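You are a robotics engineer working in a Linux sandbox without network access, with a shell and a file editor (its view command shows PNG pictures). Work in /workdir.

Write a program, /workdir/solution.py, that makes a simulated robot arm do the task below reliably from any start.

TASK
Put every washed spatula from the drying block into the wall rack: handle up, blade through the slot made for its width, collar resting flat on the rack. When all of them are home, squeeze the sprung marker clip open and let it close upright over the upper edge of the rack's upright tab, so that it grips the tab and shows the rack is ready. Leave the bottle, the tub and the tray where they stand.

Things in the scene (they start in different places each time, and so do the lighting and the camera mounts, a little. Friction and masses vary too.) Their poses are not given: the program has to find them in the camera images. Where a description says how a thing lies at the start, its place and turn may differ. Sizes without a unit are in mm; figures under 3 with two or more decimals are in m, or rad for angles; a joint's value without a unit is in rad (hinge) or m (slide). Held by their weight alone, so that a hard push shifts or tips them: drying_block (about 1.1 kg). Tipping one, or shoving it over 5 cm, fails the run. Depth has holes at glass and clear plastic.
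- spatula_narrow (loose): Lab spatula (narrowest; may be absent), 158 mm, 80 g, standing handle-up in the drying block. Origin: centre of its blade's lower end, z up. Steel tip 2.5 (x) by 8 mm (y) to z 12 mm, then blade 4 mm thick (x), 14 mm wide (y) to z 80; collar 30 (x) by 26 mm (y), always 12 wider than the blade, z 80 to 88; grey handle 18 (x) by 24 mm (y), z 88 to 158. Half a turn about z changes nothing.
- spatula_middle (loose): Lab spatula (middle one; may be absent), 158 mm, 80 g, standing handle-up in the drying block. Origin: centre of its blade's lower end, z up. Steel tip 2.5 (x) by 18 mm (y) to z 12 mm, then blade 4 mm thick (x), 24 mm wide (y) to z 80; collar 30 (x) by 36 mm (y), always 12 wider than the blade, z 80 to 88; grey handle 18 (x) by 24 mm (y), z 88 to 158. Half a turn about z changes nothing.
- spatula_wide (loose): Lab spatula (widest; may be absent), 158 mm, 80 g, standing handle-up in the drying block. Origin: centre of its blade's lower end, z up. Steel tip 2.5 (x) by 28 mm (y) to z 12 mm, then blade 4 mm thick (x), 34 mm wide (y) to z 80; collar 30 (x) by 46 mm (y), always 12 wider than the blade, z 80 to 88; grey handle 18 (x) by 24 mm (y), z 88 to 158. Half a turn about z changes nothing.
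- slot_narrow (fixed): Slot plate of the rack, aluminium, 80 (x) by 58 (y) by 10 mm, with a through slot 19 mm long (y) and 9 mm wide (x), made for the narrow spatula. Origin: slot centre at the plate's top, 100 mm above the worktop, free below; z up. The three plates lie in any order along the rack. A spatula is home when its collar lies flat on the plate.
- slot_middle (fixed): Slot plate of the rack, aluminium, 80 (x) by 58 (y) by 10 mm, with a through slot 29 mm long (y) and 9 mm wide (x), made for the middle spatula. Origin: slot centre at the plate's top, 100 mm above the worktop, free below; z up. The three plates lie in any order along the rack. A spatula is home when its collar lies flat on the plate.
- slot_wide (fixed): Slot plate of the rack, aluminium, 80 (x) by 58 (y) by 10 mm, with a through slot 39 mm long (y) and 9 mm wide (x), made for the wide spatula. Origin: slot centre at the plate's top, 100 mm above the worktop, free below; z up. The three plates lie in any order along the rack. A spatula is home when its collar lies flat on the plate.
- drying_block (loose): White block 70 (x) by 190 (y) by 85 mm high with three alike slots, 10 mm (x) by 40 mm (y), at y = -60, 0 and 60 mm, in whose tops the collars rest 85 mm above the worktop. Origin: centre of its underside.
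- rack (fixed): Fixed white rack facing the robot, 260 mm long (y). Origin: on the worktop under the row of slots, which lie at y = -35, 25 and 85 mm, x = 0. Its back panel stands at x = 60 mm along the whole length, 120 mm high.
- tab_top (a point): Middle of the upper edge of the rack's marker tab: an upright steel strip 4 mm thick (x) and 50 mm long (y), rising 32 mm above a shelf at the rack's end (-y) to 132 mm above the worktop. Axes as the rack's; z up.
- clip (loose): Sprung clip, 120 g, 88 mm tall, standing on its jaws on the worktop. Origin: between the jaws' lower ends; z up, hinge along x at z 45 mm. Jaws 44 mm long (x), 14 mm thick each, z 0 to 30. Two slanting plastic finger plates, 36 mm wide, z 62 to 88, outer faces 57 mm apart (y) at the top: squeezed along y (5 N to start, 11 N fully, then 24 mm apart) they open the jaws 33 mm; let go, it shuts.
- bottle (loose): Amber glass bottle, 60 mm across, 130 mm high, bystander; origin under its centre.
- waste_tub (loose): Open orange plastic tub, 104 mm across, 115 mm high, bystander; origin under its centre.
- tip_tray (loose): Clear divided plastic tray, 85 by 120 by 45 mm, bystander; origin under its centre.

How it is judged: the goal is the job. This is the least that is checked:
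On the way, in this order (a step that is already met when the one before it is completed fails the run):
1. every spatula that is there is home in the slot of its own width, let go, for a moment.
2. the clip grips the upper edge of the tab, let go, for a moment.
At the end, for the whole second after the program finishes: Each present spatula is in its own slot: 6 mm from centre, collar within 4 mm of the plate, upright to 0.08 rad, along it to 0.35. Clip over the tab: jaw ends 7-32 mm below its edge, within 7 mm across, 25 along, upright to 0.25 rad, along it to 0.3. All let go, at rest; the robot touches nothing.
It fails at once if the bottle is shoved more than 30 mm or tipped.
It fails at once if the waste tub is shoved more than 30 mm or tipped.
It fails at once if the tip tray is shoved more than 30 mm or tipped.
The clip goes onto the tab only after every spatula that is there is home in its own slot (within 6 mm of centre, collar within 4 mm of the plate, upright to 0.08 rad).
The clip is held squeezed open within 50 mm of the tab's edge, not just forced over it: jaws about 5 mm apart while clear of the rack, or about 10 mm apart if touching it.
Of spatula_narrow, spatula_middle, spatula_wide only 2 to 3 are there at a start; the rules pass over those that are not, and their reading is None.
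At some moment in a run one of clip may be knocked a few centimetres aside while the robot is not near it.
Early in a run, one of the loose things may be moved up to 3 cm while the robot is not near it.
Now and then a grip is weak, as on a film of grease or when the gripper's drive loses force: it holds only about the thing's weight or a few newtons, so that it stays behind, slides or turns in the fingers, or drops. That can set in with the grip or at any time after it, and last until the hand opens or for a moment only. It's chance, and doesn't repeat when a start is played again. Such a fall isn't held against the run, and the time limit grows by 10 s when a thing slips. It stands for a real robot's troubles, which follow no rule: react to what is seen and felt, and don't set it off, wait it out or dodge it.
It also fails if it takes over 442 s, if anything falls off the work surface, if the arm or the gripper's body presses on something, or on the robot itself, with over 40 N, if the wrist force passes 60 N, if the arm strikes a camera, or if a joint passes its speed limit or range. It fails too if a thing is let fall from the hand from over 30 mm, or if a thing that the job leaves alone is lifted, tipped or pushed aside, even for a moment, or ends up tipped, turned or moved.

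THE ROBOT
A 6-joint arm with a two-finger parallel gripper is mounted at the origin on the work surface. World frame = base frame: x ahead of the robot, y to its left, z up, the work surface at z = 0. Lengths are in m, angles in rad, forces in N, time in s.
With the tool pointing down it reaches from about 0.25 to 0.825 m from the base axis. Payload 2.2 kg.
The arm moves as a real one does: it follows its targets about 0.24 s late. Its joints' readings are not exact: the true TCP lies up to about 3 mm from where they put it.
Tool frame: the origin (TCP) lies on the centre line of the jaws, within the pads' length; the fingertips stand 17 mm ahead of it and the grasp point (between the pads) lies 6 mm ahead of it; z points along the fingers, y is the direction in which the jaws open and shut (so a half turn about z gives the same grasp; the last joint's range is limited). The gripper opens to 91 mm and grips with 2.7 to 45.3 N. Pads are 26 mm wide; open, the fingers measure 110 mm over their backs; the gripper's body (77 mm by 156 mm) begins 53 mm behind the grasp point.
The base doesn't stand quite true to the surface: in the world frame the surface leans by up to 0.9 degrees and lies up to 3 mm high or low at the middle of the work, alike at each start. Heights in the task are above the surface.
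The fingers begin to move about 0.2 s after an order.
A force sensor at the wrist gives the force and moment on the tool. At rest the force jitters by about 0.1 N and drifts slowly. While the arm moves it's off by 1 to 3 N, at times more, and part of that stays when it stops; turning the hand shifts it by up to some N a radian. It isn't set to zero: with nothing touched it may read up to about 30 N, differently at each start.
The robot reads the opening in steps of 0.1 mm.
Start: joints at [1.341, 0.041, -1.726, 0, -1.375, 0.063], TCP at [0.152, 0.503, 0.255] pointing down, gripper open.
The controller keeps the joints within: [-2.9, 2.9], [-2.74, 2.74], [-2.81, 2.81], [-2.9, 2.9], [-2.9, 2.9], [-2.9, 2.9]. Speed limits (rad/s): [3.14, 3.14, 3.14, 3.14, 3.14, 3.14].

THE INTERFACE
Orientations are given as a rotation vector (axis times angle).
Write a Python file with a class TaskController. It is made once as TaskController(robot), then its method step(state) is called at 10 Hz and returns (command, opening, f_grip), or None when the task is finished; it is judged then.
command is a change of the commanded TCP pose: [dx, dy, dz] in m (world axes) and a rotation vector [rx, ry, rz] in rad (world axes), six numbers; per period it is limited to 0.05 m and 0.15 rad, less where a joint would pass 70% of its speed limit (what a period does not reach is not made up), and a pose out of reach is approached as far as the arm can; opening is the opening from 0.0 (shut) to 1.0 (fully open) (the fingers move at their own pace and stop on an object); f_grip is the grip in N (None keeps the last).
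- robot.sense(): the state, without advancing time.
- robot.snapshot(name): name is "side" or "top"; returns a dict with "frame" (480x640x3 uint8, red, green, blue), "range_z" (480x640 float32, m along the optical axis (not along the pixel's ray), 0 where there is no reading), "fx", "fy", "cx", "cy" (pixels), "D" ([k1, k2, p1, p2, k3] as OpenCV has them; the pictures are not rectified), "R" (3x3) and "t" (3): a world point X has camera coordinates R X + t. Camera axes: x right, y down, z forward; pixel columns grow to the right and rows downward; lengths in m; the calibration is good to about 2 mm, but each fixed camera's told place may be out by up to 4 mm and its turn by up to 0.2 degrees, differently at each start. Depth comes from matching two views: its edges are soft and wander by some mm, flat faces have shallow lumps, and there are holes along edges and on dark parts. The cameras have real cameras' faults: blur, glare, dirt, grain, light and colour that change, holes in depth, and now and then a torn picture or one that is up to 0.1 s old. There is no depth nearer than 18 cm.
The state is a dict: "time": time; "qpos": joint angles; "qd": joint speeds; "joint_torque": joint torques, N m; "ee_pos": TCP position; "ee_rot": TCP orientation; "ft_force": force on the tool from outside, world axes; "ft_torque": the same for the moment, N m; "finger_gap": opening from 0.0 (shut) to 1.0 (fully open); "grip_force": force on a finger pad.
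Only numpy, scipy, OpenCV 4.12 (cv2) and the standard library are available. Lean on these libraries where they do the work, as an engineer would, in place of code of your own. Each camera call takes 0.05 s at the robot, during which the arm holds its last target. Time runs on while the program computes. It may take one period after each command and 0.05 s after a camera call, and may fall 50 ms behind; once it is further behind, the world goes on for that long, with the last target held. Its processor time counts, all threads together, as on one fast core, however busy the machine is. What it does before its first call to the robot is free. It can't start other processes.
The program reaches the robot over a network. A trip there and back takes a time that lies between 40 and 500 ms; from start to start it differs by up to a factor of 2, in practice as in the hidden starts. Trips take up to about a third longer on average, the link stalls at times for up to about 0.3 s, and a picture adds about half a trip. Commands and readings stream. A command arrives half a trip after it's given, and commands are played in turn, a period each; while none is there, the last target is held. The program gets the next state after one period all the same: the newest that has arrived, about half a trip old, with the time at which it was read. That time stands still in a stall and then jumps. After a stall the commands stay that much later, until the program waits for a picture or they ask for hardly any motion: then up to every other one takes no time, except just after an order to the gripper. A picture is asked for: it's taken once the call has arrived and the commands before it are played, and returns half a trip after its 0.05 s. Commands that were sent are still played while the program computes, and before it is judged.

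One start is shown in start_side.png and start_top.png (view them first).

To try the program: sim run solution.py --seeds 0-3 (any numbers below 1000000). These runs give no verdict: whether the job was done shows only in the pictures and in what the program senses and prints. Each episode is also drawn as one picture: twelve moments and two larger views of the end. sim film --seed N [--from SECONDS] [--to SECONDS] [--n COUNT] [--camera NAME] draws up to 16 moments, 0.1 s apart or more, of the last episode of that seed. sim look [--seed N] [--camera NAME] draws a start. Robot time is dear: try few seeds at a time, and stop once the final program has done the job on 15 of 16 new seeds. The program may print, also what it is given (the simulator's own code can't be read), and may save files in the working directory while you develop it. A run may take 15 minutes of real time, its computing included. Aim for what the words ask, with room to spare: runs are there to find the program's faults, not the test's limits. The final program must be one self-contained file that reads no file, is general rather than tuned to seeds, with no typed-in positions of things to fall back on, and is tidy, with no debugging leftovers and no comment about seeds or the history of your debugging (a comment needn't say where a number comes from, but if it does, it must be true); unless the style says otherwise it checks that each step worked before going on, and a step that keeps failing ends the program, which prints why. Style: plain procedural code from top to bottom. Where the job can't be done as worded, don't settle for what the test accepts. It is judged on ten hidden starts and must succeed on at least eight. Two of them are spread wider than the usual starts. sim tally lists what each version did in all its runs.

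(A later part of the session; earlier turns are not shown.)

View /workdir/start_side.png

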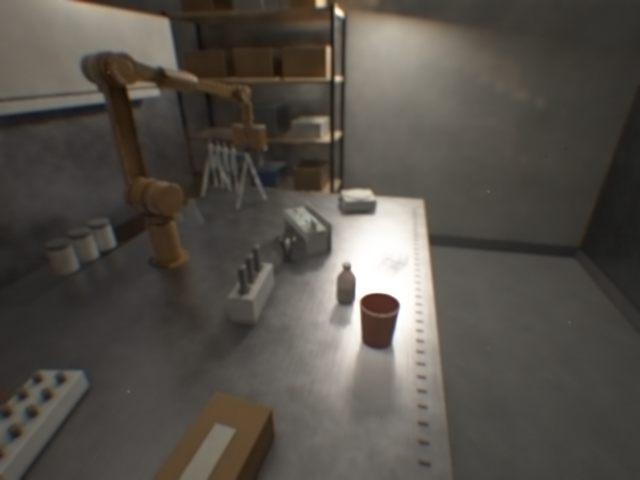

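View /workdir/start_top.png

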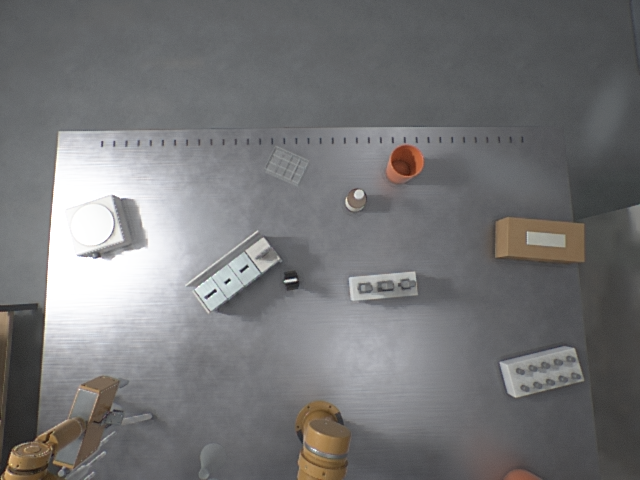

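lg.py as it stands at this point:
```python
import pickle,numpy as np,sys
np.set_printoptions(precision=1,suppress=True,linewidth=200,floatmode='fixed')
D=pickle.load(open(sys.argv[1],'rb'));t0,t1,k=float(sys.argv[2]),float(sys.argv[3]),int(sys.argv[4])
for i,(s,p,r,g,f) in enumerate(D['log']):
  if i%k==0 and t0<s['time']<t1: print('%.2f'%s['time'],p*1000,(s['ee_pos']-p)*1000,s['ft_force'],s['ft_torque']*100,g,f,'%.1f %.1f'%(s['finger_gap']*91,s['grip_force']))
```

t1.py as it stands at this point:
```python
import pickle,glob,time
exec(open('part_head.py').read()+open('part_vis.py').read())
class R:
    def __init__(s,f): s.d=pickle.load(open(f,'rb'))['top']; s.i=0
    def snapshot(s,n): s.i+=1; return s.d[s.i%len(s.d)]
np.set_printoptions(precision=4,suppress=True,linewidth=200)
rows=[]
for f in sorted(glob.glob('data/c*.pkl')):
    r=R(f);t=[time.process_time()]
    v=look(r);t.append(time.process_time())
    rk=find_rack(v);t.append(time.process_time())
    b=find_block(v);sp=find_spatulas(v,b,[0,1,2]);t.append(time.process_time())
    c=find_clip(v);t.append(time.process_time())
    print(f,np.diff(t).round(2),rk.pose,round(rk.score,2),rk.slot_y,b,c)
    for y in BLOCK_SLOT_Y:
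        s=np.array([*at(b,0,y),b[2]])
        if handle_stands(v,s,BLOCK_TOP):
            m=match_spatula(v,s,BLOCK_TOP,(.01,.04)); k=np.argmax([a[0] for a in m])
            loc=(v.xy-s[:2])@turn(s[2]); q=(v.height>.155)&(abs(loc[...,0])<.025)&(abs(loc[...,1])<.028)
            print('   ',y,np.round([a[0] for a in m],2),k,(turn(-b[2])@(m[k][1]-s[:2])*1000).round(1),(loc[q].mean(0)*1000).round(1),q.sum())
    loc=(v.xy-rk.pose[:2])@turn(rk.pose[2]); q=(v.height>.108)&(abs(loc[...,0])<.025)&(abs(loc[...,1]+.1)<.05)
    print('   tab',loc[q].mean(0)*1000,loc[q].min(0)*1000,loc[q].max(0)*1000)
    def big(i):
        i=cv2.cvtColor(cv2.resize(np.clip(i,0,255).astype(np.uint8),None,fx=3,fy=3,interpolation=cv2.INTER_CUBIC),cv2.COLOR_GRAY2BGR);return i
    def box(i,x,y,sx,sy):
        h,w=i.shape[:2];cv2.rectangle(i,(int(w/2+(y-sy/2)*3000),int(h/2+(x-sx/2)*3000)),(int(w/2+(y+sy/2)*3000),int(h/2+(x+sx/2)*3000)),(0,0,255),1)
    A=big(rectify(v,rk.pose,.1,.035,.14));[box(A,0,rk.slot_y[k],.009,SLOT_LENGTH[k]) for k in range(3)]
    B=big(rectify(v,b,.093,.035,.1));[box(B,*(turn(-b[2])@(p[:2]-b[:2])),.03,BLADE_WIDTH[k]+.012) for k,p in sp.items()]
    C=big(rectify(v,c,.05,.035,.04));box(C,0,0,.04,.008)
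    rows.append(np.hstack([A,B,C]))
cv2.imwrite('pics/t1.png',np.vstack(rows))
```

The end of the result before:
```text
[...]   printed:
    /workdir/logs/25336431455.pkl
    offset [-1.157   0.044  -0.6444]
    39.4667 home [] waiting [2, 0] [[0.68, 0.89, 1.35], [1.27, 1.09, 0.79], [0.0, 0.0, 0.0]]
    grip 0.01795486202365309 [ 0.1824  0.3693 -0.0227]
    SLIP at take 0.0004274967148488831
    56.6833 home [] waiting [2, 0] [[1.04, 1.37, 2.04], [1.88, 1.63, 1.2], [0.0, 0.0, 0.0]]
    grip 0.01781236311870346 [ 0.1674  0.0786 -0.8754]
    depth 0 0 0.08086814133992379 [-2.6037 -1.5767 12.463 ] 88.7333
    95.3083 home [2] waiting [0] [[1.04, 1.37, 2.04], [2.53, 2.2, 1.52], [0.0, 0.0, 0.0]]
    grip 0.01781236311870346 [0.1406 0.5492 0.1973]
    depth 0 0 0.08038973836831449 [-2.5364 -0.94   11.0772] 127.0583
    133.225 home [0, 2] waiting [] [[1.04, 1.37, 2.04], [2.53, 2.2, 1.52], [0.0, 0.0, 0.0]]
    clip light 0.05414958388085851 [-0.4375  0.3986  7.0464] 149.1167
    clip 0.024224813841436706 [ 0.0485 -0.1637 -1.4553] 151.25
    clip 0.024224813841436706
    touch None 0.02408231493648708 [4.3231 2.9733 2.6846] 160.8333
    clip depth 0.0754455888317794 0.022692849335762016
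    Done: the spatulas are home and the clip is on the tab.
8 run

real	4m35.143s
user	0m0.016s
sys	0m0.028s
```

```bash
cd /workdir; python3 lg.py logs/25193903753.pkl 47 76 3; echo; python3 lg.py logs/25336431455.pkl 47 53 2;echo; python3 lg.py logs/25336431455.pkl 157 163 2; sim look --camera x
```

```bash
cd /workdir; cat > t2.py <<'E'
import pickle,glob,sys
exec(open('part_head.py').read()+open('part_vis.py').read())
class R:
    def __init__(s,f,i): s.f=f; s.i=i
    def snapshot(s,n): s.i+=1; return pickle.load(open(s.f+'.%d'%(s.i-1),'rb'))
def big(i,k=3): return cv2.cvtColor(cv2.resize(np.clip(i,0,255).astype(np.uint8),None,fx=k,fy=k,interpolation=cv2.INTER_CUBIC),cv2.COLOR_GRAY2BGR)
if __name__=='__main__':
  rows=[]
  for f in sorted(glob.glob('logs/25*.pkl')):
    D=pickle.load(open(f,'rb'));v0=look(R(f,0));rk=find_rack(v0);v=look(R(f,len(D['shots'])-3),v0.plane,3)
    g=v.grey;A=big(rectify(v,rk.pose,.1,.06,.16));v.grey=np.nan_to_num((v.height-.08)/.13*255).astype(np.float32);B=cv2.applyColorMap(big(rectify(v,rk.pose,.18,.06,.16))[...,0],cv2.COLORMAP_TURBO)
    rows.append(cv2.resize(np.hstack([A,B]),None,fx=.7,fy=.7))
    h=heights_near(v,np.array([*at(rk.pose,0,TAB_Y),rk.pose[2]]),.04,.03);c=find_clip(v0);h0=heights_near(v0,c,.03,.04)
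    print(f,np.sort(h)[[-5,-15,-30,-60]].round(3),np.sort(h0)[[-5,-15,-30,-60]].round(3),[np.sort(heights_near(v,np.array([*at(rk.pose,0,y),rk.pose[2]]),.018,.026))[-12].round(3) for y in RACK_SLOT_Y])
  cv2.imwrite('pics/t2.png',np.vstack(rows))
E
python3 t2.py
```

View /workdir/pics/t2.png

```text
47.08 [ 525.0 -321.7  169.7] [ 0.2  0.4 10.8] [ 2.5 -1.0  0.4] [-2.5 -2.9  2.9] 0.05 20.0 50.0 0.0
47.37 [ 525.0 -321.8  163.7] [ 0.2  0.4 13.4] [ 2.4 -0.7  0.4] [-3.1 -2.0  1.9] 0.05 20.0 50.0 0.0
47.68 [ 524.9 -321.9  152.7] [ 0.2  0.5 20.7] [ 2.5 -0.9  0.3] [-2.2 -1.9  1.9] 0.05 20.0 50.0 0.0
47.99 [ 524.9 -322.0  141.7] [ 0.3  0.6 28.1] [ 2.6 -0.9  0.0] [-3.1 -3.2  2.4] 0.05 20.0 50.0 0.0
48.29 [ 524.8 -322.0  134.4] [ 0.3  0.7 27.7] [ 2.5 -0.6  0.4] [-3.2 -3.1  2.7] 0.05 20.0 50.0 0.0
48.55 [ 524.8 -322.0  134.4] [ 0.3  0.7 18.5] [ 2.4 -0.3  0.1] [-2.1 -2.0  1.5] 0.05 20.0 50.0 0.0
48.87 [ 524.8 -322.0  134.4] [0.4 0.7 6.9] [ 2.7 -0.9  0.1] [-2.5 -2.7  2.1] 0.05 20.0 50.0 0.0
49.19 [ 524.8 -322.0  134.4] [0.4 0.8 1.3] [ 2.8 -0.9  0.4] [-1.9 -2.8  2.5] 0.05 20.0 50.0 0.0
49.48 [ 524.8 -322.0  134.4] [0.5 1.0 0.9] [ 2.6 -0.8  0.5] [-3.1 -2.8  2.6] 0.0 20.0 50.0 0.0
49.72 [ 524.8 -322.0  134.4] [0.5 1.0 0.8] [ 2.6 -0.9  0.5] [-3.3 -4.2  3.2] 0.0 20.0 50.0 0.0
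50.08 [ 524.8 -322.0  134.4] [0.3 0.6 0.8] [ 2.5 -0.9  0.5] [-2.8 -3.3  2.7] 0.0 20.0 50.0 0.0
50.36 [ 524.8 -322.0  134.4] [0.1 0.4 0.8] [ 2.6 -0.9  0.4] [-4.0 -2.3  2.3] 0.0 20.0 32.6 0.0
50.66 [ 524.8 -322.0  134.4] [0.1 0.4 0.8] [ 2.6 -0.7  0.8] [-1.4 -1.4  1.6] 0.0 20.0 18.2 19.6
50.98 [ 524.8 -322.0  134.4] [0.1 0.4 0.8] [ 2.6 -0.8  0.9] [-2.0 -0.3  2.0] 0.0 20.0 18.2 19.6
51.30 [ 524.9 -321.9  148.0] [  0.1   0.3 -12.8] [ 2.6 -0.7  0.9] [-1.6 -1.1  1.6] 0.0 20.0 18.2 19.6
51.58 [ 525.1 -321.6  185.4] [ -0.1  -0.0 -50.2] [ 2.7 -0.8  0.8] [-2.3 -2.6  2.2] 0.0 20.0 18.2 19.6
51.87 [ 525.3 -321.2  237.6] [  -0.3   -0.5 -102.4] [ 2.6 -0.8  0.9] [-2.3 -0.5  1.8] 0.0 20.0 18.2 19.6
52.17 [ 525.5 -320.7  292.1] [  -2.8    0.2 -137.4] [ 2.5 -1.0 -1.1] [-3.3 -1.8  1.7] 0.0 20.0 18.0 19.9
52.48 [ 525.7 -320.3  335.7] [  -0.9   -1.4 -135.2] [ 1.7 -0.9 -1.1] [-3.0 -3.4  3.2] 0.0 20.0 18.0 19.9
52.75 [ 525.8 -320.1  357.9] [  -0.7   -1.8 -108.7] [ 3.4 -0.8  0.4] [-3.0 -2.8  2.6] 0.0 20.0 18.0 19.9
53.09 [ 525.8 -320.1  359.4] [ -0.8  -1.8 -51.3] [ 2.5  0.2 -0.2] [-2.6 -1.9  1.5] 0.0 20.0 18.0 19.9
53.40 [ 525.8 -320.1  359.4] [ -0.2  -0.7 -14.1] [ 2.7 -1.7 -0.3] [-3.3 -2.8  2.5] 0.0 20.0 18.0 19.9
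53.68 [ 525.8 -320.1  359.4] [ 0.1  0.2 -1.0] [ 2.4 -1.1 -0.9] [-3.5 -2.1  1.1] 0.0 20.0 18.0 19.9
53.99 [ 525.8 -320.1  359.4] [0.0 0.4 0.7] [ 2.5 -0.9 -0.8] [-3.0 -3.0  1.3] 0.0 20.0 17.8 20.0
54.30 [ 525.7 -318.7  359.4] [ 0.2 -1.1  0.9] [ 2.6 -0.9 -0.8] [-3.5 -3.4  2.4] 0.0 20.0 17.8 20.0
54.54 [ 524.3 -297.7  359.2] [  1.6 -22.1   1.1] [ 2.5 -0.9 -0.8] [-2.5 -1.9  2.8] 0.0 20.0 17.8 20.0
54.88 [ 521.2 -253.0  358.9] [  4.8 -66.8   1.5] [ 2.5 -0.9 -0.8] [-2.8 -3.0  2.1] 0.0 20.0 17.8 20.0
55.13 [ 516.7 -188.0  358.3] [  10.4 -128.9    4.5] [ 3.0 -1.1 -1.1] [-4.8 -3.0  2.4] 0.0 20.0 17.8 20.0
55.47 [ 511.1 -107.8  357.6] [  12.7 -181.3    3.4] [ 2.2 -1.1 -0.7] [-6.2 -3.0  2.5] 0.0 20.0 17.8 20.0
55.78 [504.9 -18.3 356.9] [  15.8 -219.1    3.1] [ 2.2 -1.5 -1.2] [-5.5 -2.6  1.8] 0.0 20.0 17.8 20.0
56.08 [498.5  73.4 356.1] [  17.8 -244.7    3.4] [ 2.8 -1.5 -1.3] [-4.6 -2.9  2.8] 0.0 20.0 17.8 20.0
56.39 [492.5 160.5 355.4] [  18.0 -245.4    3.5] [ 2.3 -1.1  0.5] [-4.0 -2.5  2.5] 0.0 20.0 17.8 20.0
56.67 [487.2 236.3 354.8] [  17.7 -239.2    3.5] [ 1.1 -1.4  0.3] [-3.0 -2.4  2.2] 0.0 20.0 17.8 20.0
56.94 [483.2 295.0 354.3] [  14.1 -215.5    3.4] [ 2.9 -0.6 -0.3] [-3.3 -3.0  1.2] 0.0 20.0 17.8 20.0
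57.27 [480.6 332.1 354.0] [   8.0 -159.6    0.6] [ 2.1 -0.6 -1.8] [-2.4 -3.8  1.9] 0.0 20.0 17.8 20.0
57.57 [479.7 344.8 353.9] [   4.4 -102.0    0.3] [ 3.0 -0.6 -1.7] [-2.2 -3.2  2.3] 0.0 20.0 17.8 20.0
57.84 [479.7 344.8 332.6] [  2.6 -49.0  21.9] [ 2.4 -0.6 -1.7] [ 0.1 -4.2  3.0] 0.0 20.0 17.8 20.0
58.20 [479.7 344.8 290.1] [ 0.9 -8.9 64.4] [ 2.2 -0.6 -0.5] [-1.5 -3.3  2.1] 0.0 20.0 17.8 20.0
58.48 [479.7 344.8 268.9] [-0.1 -1.2 84.1] [ 2.2 -1.2 -0.8] [-7.9  3.8  2.4] 0.0 20.0 17.8 20.0
58.77 [479.7 344.8 268.9] [ 1.0  0.7 58.0] [ 3.0 -0.3 -0.9] [-4.2 -4.1  1.4] 0.0 20.0 17.8 20.0
59.09 [479.7 344.8 268.9] [ 0.2  0.3 15.4] [ 3.4 -1.1 -0.4] [-3.7 -4.0  2.4] 0.0 20.0 17.8 20.0
59.31 [479.7 344.8 268.9] [0.1 0.3 3.5] [ 2.8 -0.9 -0.9] [-3.9 -3.7  2.9] 0.0 20.0 17.8 20.0
59.69 [479.7 344.8 268.9] [0.2 0.4 1.1] [ 2.7 -0.8 -0.5] [-4.6 -3.3  2.7] 0.0 20.0 17.8 20.0
59.99 [479.7 344.8 267.0] [0.0 0.5 2.7] [ 2.8 -1.0 -0.5] [-4.5 -3.0  2.2] 0.0 20.0 17.8 20.0
60.27 [479.7 344.7 261.3] [0.0 0.6 8.4] [ 2.6 -0.9 -0.5] [-4.9 -3.4  2.5] 0.0 20.0 17.8 20.0
60.56 [479.7 344.7 255.5] [ 0.0  0.6 14.1] [ 2.7 -0.8 -0.5] [-3.7 -5.0  2.6] 0.0 20.0 17.8 20.0
60.86 [479.6 344.6 249.8] [ 0.1  0.7 16.9] [ 2.6 -0.9 -0.6] [-4.4 -3.9  2.2] 0.0 20.0 17.8 20.0
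61.19 [479.6 344.6 244.1] [ 0.0  0.7 16.4] [ 2.4 -1.0 -0.5] [-3.5 -4.5  2.9] 0.0 20.0 17.8 20.0
61.50 [479.6 344.5 238.4] [ 0.0  0.7 16.3] [ 2.9 -1.0 -0.3] [-3.1 -4.4  2.2] 0.0 20.0 17.8 20.0
61.80 [479.6 344.5 232.7] [-0.0  0.7 16.3] [ 2.6 -0.7 -0.7] [-3.9 -3.9  2.6] 0.0 20.0 17.8 20.0
62.09 [479.5 344.4 228.4] [-0.0  0.7 15.1] [ 2.8 -0.8 -0.7] [-4.9 -3.8  2.2] 0.0 20.0 17.8 20.0
62.36 [479.5 344.4 226.9] [-0.1  0.7 11.5] [ 2.5 -0.7 -0.8] [-4.4 -3.3  2.9] 0.0 20.0 17.8 20.0
62.68 [479.5 344.4 225.4] [-0.1  0.7  6.8] [ 2.9 -0.7 -0.8] [-3.7 -4.2  2.2] 0.0 20.0 17.8 20.0
62.94 [479.5 344.4 223.9] [0.1 0.5 5.4] [ 2.9 -0.6 -0.6] [-3.9 -4.5  2.6] 0.0 20.0 17.8 20.0
63.27 [479.5 344.4 222.4] [0.1 0.5 5.1] [ 2.8 -0.9 -0.7] [-4.0 -4.0  2.8] 0.0 20.0 17.8 20.0
63.59 [479.5 344.4 220.9] [0.1 0.5 5.1] [ 2.5 -1.0  0.6] [-7.1 -0.2  2.6] 0.0 20.0 17.8 20.0
63.87 [479.5 344.4 225.6] [ 0.3  0.6 -0.4] [ 2.6 -1.2  2.5] [-11.8   0.3   1.8] 0.0 20.0 17.8 20.0
64.20 [479.5 344.4 225.6] [ 0.2  0.5 -2.6] [ 3.5 -1.2  2.4] [ -6.7 -13.8   2.1] 0.0 20.0 17.8 20.0
64.44 [479.5 344.4 225.6] [ 0.1  0.5 -3.6] [ 3.1 -1.0  2.3] [ -4.3 -15.3   1.7] 0.0 20.0 17.8 20.0
64.74 [479.5 344.4 225.6] [-0.9 -0.3 -3.7] [ 2.8 -0.7  0.8] [ -0.3 -10.7   1.9] 0.0 20.0 17.8 20.0
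65.03 [479.5 344.4 225.6] [-1.2 -0.6 -2.9] [ 2.7 -0.8 -0.7] [-3.7 -4.1  1.1] 0.0 20.0 17.8 20.0
65.34 [479.5 344.4 225.6] [-0.1  0.3 -0.1] [ 2.5 -0.8 -0.6] [-3.0 -3.5  2.5] 0.0 20.0 17.8 20.0
65.70 [479.5 344.4 225.6] [0.0 0.4 0.7] [ 2.8 -0.8 -0.8] [-4.3 -4.0  2.5] 0.0 20.0 17.8 20.0
65.97 [479.6 344.5 231.8] [ 0.0  0.4 -5.4] [ 2.7 -0.8 -0.9] [-2.3 -3.5  2.4] 0.0 20.0 17.8 20.0
66.23 [479.6 344.6 243.6] [ -0.0   0.3 -17.2] [ 2.7 -0.8 -0.9] [-3.6 -4.1  2.3] 0.0 20.0 17.8 20.0
66.60 [478.3 348.5 243.6] [  1.1  -3.8 -15.9] [ 2.8 -1.2 -0.7] [-4.3 -3.2  2.5] 0.0 20.0 17.8 20.0
66.88 [478.3 348.5 243.6] [ 1.4 -3.5 -5.3] [ 2.7 -0.9 -0.9] [-2.0 -3.4  1.9] 0.0 20.0 17.8 20.0
67.20 [478.3 348.5 243.6] [ 1.8 -3.3  0.8] [ 2.8 -0.7 -0.8] [-3.0 -4.0  2.1] 0.0 20.0 17.8 20.0
67.46 [478.3 348.5 243.6] [ 1.2 -1.4  2.2] [ 2.9 -1.1 -0.7] [-4.0 -4.1  2.2] 0.0 20.0 17.8 20.0
67.79 [478.3 348.5 243.6] [0.3 0.2 2.3] [ 2.7 -0.9 -0.9] [-3.6 -3.2  2.2] 0.0 20.0 17.8 20.0
68.10 [478.3 348.5 243.6] [0.2 0.3 1.0] [ 2.6 -0.8 -0.7] [-3.5 -4.3  1.9] 0.0 20.0 17.8 20.0
68.40 [478.3 348.5 241.7] [0.2 0.3 2.7] [ 2.8 -0.8 -0.6] [-4.2 -4.1  2.0] 0.0 20.0 17.8 20.0
68.67 [478.3 348.5 236.2] [0.2 0.4 8.2] [ 2.7 -0.9 -0.7] [-3.7 -3.4  2.3] 0.0 20.0 17.8 20.0
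68.95 [478.3 348.4 230.7] [ 0.2  0.4 13.7] [ 2.7 -0.8 -0.6] [-3.9 -3.4  2.5] 0.0 20.0 17.8 20.0
69.29 [478.3 348.4 227.9] [ 0.4  0.6 15.6] [ 2.6 -1.1 -0.5] [-5.3 -1.6  3.2] 0.0 20.0 17.8 20.0
69.52 [478.3 348.4 226.4] [ 1.5  1.5 13.8] [ 2.7 -0.4 -0.7] [-3.8 -2.6  2.6] 0.0 20.0 17.8 20.0
69.85 [478.3 348.4 224.9] [0.3 0.5 6.8] [ 2.7 -1.0 -0.8] [-4.2 -4.2  1.5] 0.0 20.0 17.8 20.0
70.11 [478.3 348.4 223.4] [0.2 0.4 5.7] [ 2.7 -0.8 -0.7] [-4.5 -3.5  2.7] 0.0 20.0 17.8 20.0
70.50 [478.3 348.3 221.9] [-0.0  0.6  5.0] [ 2.8 -0.9 -0.8] [-4.2 -4.2  2.5] 0.0 20.0 17.8 20.0
70.73 [478.2 348.3 220.4] [-0.0  0.6  5.3] [ 2.8 -0.8 -0.7] [-3.8 -4.0  2.5] 0.0 20.0 17.8 20.0
71.07 [478.2 348.3 218.9] [-0.0  0.6  5.1] [ 2.8 -0.8 -0.7] [-5.8 -3.1  2.5] 0.0 20.0 17.8 20.0
71.37 [478.2 348.3 217.4] [-0.1  0.6  5.1] [ 2.6 -0.9 -0.7] [-3.4 -3.7  2.6] 0.0 20.0 17.8 20.0
71.68 [478.3 348.3 221.8] [ 0.2  0.7 -0.0] [ 2.6 -1.3  2.5] [-12.2   4.5   2.6] 0.0 20.0 17.8 20.0
71.99 [478.3 348.3 221.8] [ 0.1  0.7 -2.3] [ 2.7 -1.3  2.4] [-8.1 -9.2  2.9] 0.0 20.0 17.8 20.0
72.27 [478.3 348.3 221.8] [ 0.0  0.6 -3.7] [ 3.0 -1.1  2.5] [ -5.6 -15.2   2.2] 0.0 20.0 17.8 20.0
72.56 [478.3 348.3 221.8] [-0.0  0.6 -4.0] [ 3.2 -1.0  2.4] [ -4.2 -18.5   1.6] 0.0 20.0 17.8 20.0
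72.87 [478.3 348.3 221.8] [-1.7 -0.7 -4.0] [ 2.9 -0.6  0.7] [ 1.1 -8.8  2.3] 0.0 20.0 17.8 20.0
73.14 [478.3 348.3 221.8] [-0.4 -0.1 -1.5] [ 2.8 -0.9 -1.0] [-3.3 -2.8  2.2] 0.0 20.0 17.8 20.0
73.49 [478.3 348.3 221.8] [0.1 0.3 0.6] [ 2.7 -1.0 -0.9] [-3.9 -2.7  2.7] 0.0 20.0 17.8 20.0
73.79 [478.3 348.4 223.5] [ 0.1  0.3 -0.9] [ 2.7 -1.0 -0.9] [-4.2 -3.3  1.8] 0.0 20.0 17.8 20.0
74.08 [478.3 348.5 238.1] [  0.0   0.2 -15.5] [ 2.7 -0.9 -0.9] [-3.4 -3.8  2.8] 0.0 20.0 17.8 20.0
74.38 [480.4 342.9 239.8] [ -2.0   5.8 -17.2] [ 2.6 -1.0 -0.8] [-4.2 -3.7  3.5] 0.0 20.0 17.8 20.0
74.66 [481.1 341.0 239.8] [ -2.8   7.6 -12.4] [ 3.3 -1.2 -1.2] [-3.4 -3.2  2.3] 0.0 20.0 17.8 20.0
74.98 [481.1 341.0 239.8] [-2.6  7.8 -0.7] [ 2.6 -0.9 -1.0] [ 0.2 -1.7  2.8] 0.0 20.0 17.8 20.0
75.30 [481.1 341.0 239.8] [0.5 2.4 2.3] [ 2.8 -0.8 -0.9] [-4.3 -4.1  3.5] 0.0 20.0 17.8 20.0
75.57 [481.1 341.0 239.8] [1.3 1.3 2.7] [ 2.7 -0.9 -0.8] [-4.0 -3.7  2.4] 0.0 20.0 17.8 20.0
75.89 [480.1 340.1 237.8] [1.8 1.8 4.0] [ 2.5 -0.8 -1.0] [-4.5 -3.1  1.9] 0.0 20.0 17.8 20.0

47.20 [ 425.4 -229.7  139.2] [ 0.4  0.5 26.2] [ 2.3 11.6  6.9] [-47.1   4.1   9.3] 0.05 20.0 50.0 0.0
47.41 [ 425.4 -229.7  131.9] [ 0.4  0.6 27.1] [ 2.1 11.7  6.6] [-47.4   2.9   7.7] 0.05 20.0 50.0 0.0
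47.58 [ 425.4 -229.7  131.9] [ 0.3  0.6 21.2] [ 3.0 11.5  6.2] [-46.8   3.4   8.9] 0.05 20.0 50.0 0.0
47.80 [ 425.4 -229.7  131.9] [ 0.3  0.6 13.0] [ 1.9 11.4  7.0] [-46.9   4.3   7.9] 0.05 20.0 50.0 0.0
47.95 [ 425.4 -229.7  131.9] [0.3 0.6 7.5] [ 2.0 11.0  6.8] [-46.9   3.6   8.9] 0.05 20.0 50.0 0.0
48.20 [ 425.4 -229.7  131.9] [0.2 0.7 1.7] [ 2.3 11.3  6.6] [-46.4   5.0   7.9] 0.05 20.0 50.0 0.0
48.37 [ 425.4 -229.7  131.9] [0.3 0.6 1.1] [ 2.2 11.3  6.7] [-46.6   4.2   7.5] 0.05 20.0 50.0 0.0
48.60 [ 425.4 -229.7  131.9] [0.3 0.6 0.9] [ 2.3 11.4  6.7] [-46.5   5.1   7.6] 0.05 20.0 50.0 0.0
48.73 [ 425.4 -229.7  131.9] [0.3 0.6 0.9] [ 2.3 11.4  6.6] [-47.0   4.3   7.7] 0.0 20.0 50.0 0.0
49.01 [ 425.4 -229.7  131.9] [0.3 0.7 0.8] [ 2.4 11.4  6.7] [-46.7   2.5   8.9] 0.0 20.0 50.0 0.0
49.13 [ 425.4 -229.7  131.9] [0.3 0.7 0.8] [ 2.3 11.3  6.7] [-46.9   3.9   7.4] 0.0 20.0 50.0 0.0
49.39 [ 425.4 -229.7  131.9] [0.3 0.7 0.8] [ 2.3 11.3  6.7] [-47.0   5.0   8.0] 0.0 20.0 39.8 0.0
49.58 [ 425.4 -229.7  131.9] [0.3 0.7 0.8] [ 2.2 11.8  7.2] [-38.6   7.5   8.2] 0.0 20.0 18.8 0.2
49.79 [ 425.4 -229.7  131.9] [0.3 0.7 0.8] [ 2.0 11.4  7.2] [-39.8  11.8   8.7] 0.0 20.0 18.0 6.3
50.01 [ 425.4 -229.7  131.9] [0.2 0.5 0.8] [ 2.3 11.6  6.7] [-40.5   3.8   8.0] 0.0 20.0 18.0 2.9
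50.17 [ 425.4 -229.7  131.9] [0.1 0.3 0.8] [ 2.4 11.6  6.6] [-40.1   4.5   8.2] 0.0 20.0 18.0 2.9
50.37 [ 425.4 -229.7  138.0] [ 0.1  0.3 -5.3] [ 2.3 11.7  6.6] [-38.5   4.1   8.0] 0.0 20.0 18.0 2.9
50.58 [ 425.5 -229.6  155.6] [ -0.0   0.2 -22.9] [ 2.4 11.7  6.5] [-39.2   3.9   8.7] 0.0 20.0 18.0 2.9
50.81 [ 425.7 -229.5  182.9] [ -0.2   0.1 -50.2] [ 2.5 11.7  6.6] [-40.6   5.1   8.2] 0.0 20.0 18.0 2.9
50.98 [ 425.9 -229.4  216.8] [ -0.4  -0.0 -84.1] [ 2.8 11.3  6.4] [-43.6  -2.4   7.7] 0.0 20.0 18.0 2.9
51.12 [ 426.1 -229.2  253.7] [  -4.2    1.4 -117.5] [ 2.4 10.8  5.7] [-54.0  -2.3   9.0] 0.0 20.0 18.0 2.9
51.40 [ 426.3 -229.1  289.6] [  -1.4   -0.1 -120.2] [ 2.5 11.8  6.2] [-42.7   7.5   8.9] 0.0 20.0 18.0 2.9
51.60 [ 426.4 -229.0  320.6] [  -0.1   -0.9 -127.0] [ 1.9 11.0  7.1] [-47.4   3.5   8.6] 0.0 20.0 1.3 0.0
51.79 [ 426.6 -228.9  343.3] [  -1.3   -0.5 -133.4] [ 2.2 11.9  6.6] [-47.3   4.2   8.4] 0.0 20.0 0.4 0.0
51.98 [ 426.6 -228.8  355.4] [  -0.6   -0.9 -114.0] [ 2.6 10.8  6.1] [-46.8   4.6   8.0] 0.0 20.0 0.4 0.0
52.20 [ 426.7 -228.8  356.9] [ -0.3  -1.1 -77.2] [ 2.4 11.7  7.4] [-45.5   4.5   7.9] 0.0 20.0 0.4 0.0
52.36 [ 426.7 -228.8  356.9] [ -0.3  -1.1 -51.3] [ 2.4 11.7  7.1] [-45.8   4.0   8.1] 0.0 20.0 0.4 0.0
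52.60 [ 426.7 -228.8  356.9] [ -0.2  -0.9 -20.2] [ 2.4 12.2  6.9] [-45.5   3.5   8.0] 0.0 20.0 0.4 0.0
52.80 [ 426.7 -228.8  356.9] [ 0.1 -0.1 -5.4] [ 2.3 11.5  6.1] [-46.5   3.6   7.6] 0.0 20.0 0.4 0.0
52.98 [ 426.7 -228.8  356.9] [ 0.1  0.2 -0.7] [ 2.5 11.3  6.3] [-45.3   3.0   8.0] 0.0 20.0 0.4 0.0

157.06 [647.3 180.8 225.2] [0.1 0.5 6.6] [ 2.3 10.0  5.8] [-22.3 -19.6  37.5] 0.0 35.0 24.2 33.7
157.22 [647.3 180.8 222.9] [0.1 0.5 8.9] [ 2.3 10.0  5.7] [-23.5 -20.3  36.6] 0.0 35.0 24.2 33.7
157.45 [647.3 180.8 220.5] [0.1 0.5 9.3] [ 2.4 10.3  5.6] [-23.4 -19.1  36.7] 0.0 35.0 24.2 33.7
157.66 [647.3 180.8 218.2] [0.1 0.5 9.3] [2.2 9.8 5.8] [-21.7 -19.5  37.9] 0.0 35.0 24.2 33.7
157.86 [647.2 180.8 215.9] [0.1 0.5 9.3] [ 2.4 10.0  5.6] [-23.3 -20.1  35.8] 0.0 35.0 24.2 33.7
158.06 [647.2 180.8 213.5] [0.1 0.5 9.3] [ 2.0 10.0  5.6] [-23.7 -20.2  38.0] 0.0 35.0 24.2 33.7
158.20 [647.2 180.7 211.2] [ 0.1  0.5 10.0] [ 2.4 10.4  5.8] [-21.9 -19.4  37.1] 0.0 35.0 24.2 33.7
158.40 [647.2 180.7 208.9] [ 0.1  0.5 10.0] [ 2.1 10.2  5.7] [-22.7 -20.1  36.8] 0.0 35.0 24.2 33.7
158.65 [647.2 180.7 206.5] [0.1 0.5 9.4] [ 2.2 10.2  5.6] [-22.9 -19.1  36.6] 0.0 35.0 24.2 33.7
158.86 [647.2 180.7 204.2] [0.1 0.6 9.3] [ 2.3 10.3  5.7] [-22.5 -20.1  36.5] 0.0 35.0 24.2 33.7
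159.02 [647.2 180.7 201.9] [0.1 0.6 9.8] [ 2.1 10.2  5.5] [-22.7 -19.4  37.6] 0.0 35.0 24.2 33.7
159.25 [647.2 180.7 199.5] [0.2 0.3 9.5] [ 2.2 10.1  5.7] [-22.5 -18.9  37.8] 0.0 35.0 24.2 33.7
159.44 [647.1 180.7 197.2] [0.2 0.3 9.6] [ 2.3 10.0  5.7] [-23.6 -20.4  37.4] 0.0 35.0 24.2 33.7
159.65 [647.1 180.7 196.0] [0.4 0.4 8.4] [ 2.8 10.4  6.0] [-16.1 -30.2  38.3] 0.0 35.0 24.2 33.7
159.85 [647.1 180.7 196.0] [0.6 0.5 6.3] [ 3.6 11.0  6.3] [ -3.9 -48.6  39.5] 0.0 35.0 24.2 33.6
160.03 [647.1 180.7 196.0] [0.7 0.5 4.4] [ 4.4 11.5  6.8] [ 11.2 -71.9  41.6] 0.0 35.0 24.1 33.4
160.25 [647.1 180.7 196.0] [0.9 0.6 2.3] [ 5.4 12.6  7.5] [  32.6 -104.5   42.6] 0.0 35.0 24.1 33.3
160.44 [647.1 180.7 196.0] [0.9 0.6 1.7] [ 6.5 13.2  8.2] [  43.6 -124.6   43.7] 0.0 35.0 24.1 33.2
160.65 [647.1 180.7 196.0] [0.9 0.6 1.5] [ 6.6 13.0  8.2] [  46.3 -126.7   43.2] 0.0 35.0 24.1 33.2
160.83 [647.1 180.7 196.0] [0.9 0.6 1.5] [ 6.6 13.1  8.4] [  46.4 -126.6   42.9] 0.082 35.0 24.1 33.2
161.05 [647.1 180.7 196.0] [0.9 0.6 1.5] [ 6.6 13.1  8.2] [  46.2 -125.8   42.7] 0.082 35.0 24.1 33.2
161.25 [647.1 180.7 196.0] [0.9 0.6 1.5] [ 6.6 13.1  8.3] [  46.8 -126.9   43.8] 0.082 35.0 24.1 33.2
161.43 [647.1 180.7 196.0] [0.9 0.6 1.5] [ 6.7 13.1  8.2] [  46.3 -126.2   42.7] 0.082 35.0 24.1 33.2
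161.66 [647.1 180.7 196.0] [-0.3  0.2 -0.4] [ 3.8 11.5  5.6] [  4.2 -59.5  40.8] 0.082 35.0 41.6 4.7
161.83 [647.1 180.7 196.0] [-0.4  0.1 -0.6] [ 2.2 10.1  6.7] [-22.6 -18.1  36.2] 0.082 35.0 60.7 0.0
162.05 [647.1 180.7 196.0] [-0.4  0.1 -0.6] [ 2.3 10.1  7.0] [-23.9 -19.5  36.0] 0.082 35.0 80.8 0.0
162.25 [647.1 180.7 196.0] [-0.4  0.1 -0.6] [ 2.3 10.1  6.9] [-22.8 -19.1  37.9] 0.082 35.0 81.9 0.0
162.41 [647.2 180.7 198.7] [-0.4  0.1 -3.2] [ 2.3 10.1  6.9] [-23.8 -19.3  37.1] 0.082 35.0 81.9 0.0
162.66 [647.3 180.8 217.6] [ -0.5   0.0 -22.2] [ 2.3 10.1  6.9] [-24.0 -19.2  37.0] 0.082 35.0 81.9 0.0
162.86 [647.4 180.9 244.4] [ -0.7  -0.1 -48.9] [ 2.4 10.2  7.2] [-23.0 -21.2  36.8] 0.082 35.0 81.9 0.0
refused: cameras: side, top
```

```text
logs/25193815299.pkl [0.194 0.192 0.189 0.186] [0.085 0.082 0.08  0.074] [np.float64(0.176), np.float64(0.177), np.float64(0.177)]
logs/25193815321.pkl [0.197 0.194 0.191 0.186] [0.084 0.082 0.08  0.074] [np.float64(0.176), np.float64(0.177), np.float64(0.104)]
logs/25193832827.pkl [0.198 0.196 0.192 0.187] [0.083 0.082 0.079 0.073] [np.float64(0.176), np.float64(0.177), np.float64(0.176)]
logs/25193903753.pkl [0.195 0.193 0.191 0.186] [0.084 0.081 0.079 0.073] [np.float64(0.178), np.float64(0.176), np.float64(0.103)]
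logs/25299387828.pkl [0.198 0.196 0.193 0.188] [0.084 0.082 0.079 0.074] [np.float64(0.102), np.float64(0.176), np.float64(0.177)]
logs/25322588194.pkl [0.195 0.194 0.19  0.186] [0.085 0.083 0.08  0.072] [np.float64(0.102), np.float64(0.175), np.float64(0.177)]
logs/25332747490.pkl [0.196 0.194 0.192 0.188] [0.084 0.082 0.08  0.071] [np.float64(0.176), np.float64(0.176), np.float64(0.177)]
logs/25336431455.pkl [0.196 0.192 0.19  0.186] [0.084 0.082 0.08  0.074] [np.float64(0.177), np.float64(0.101), np.float64(0.177)]
```

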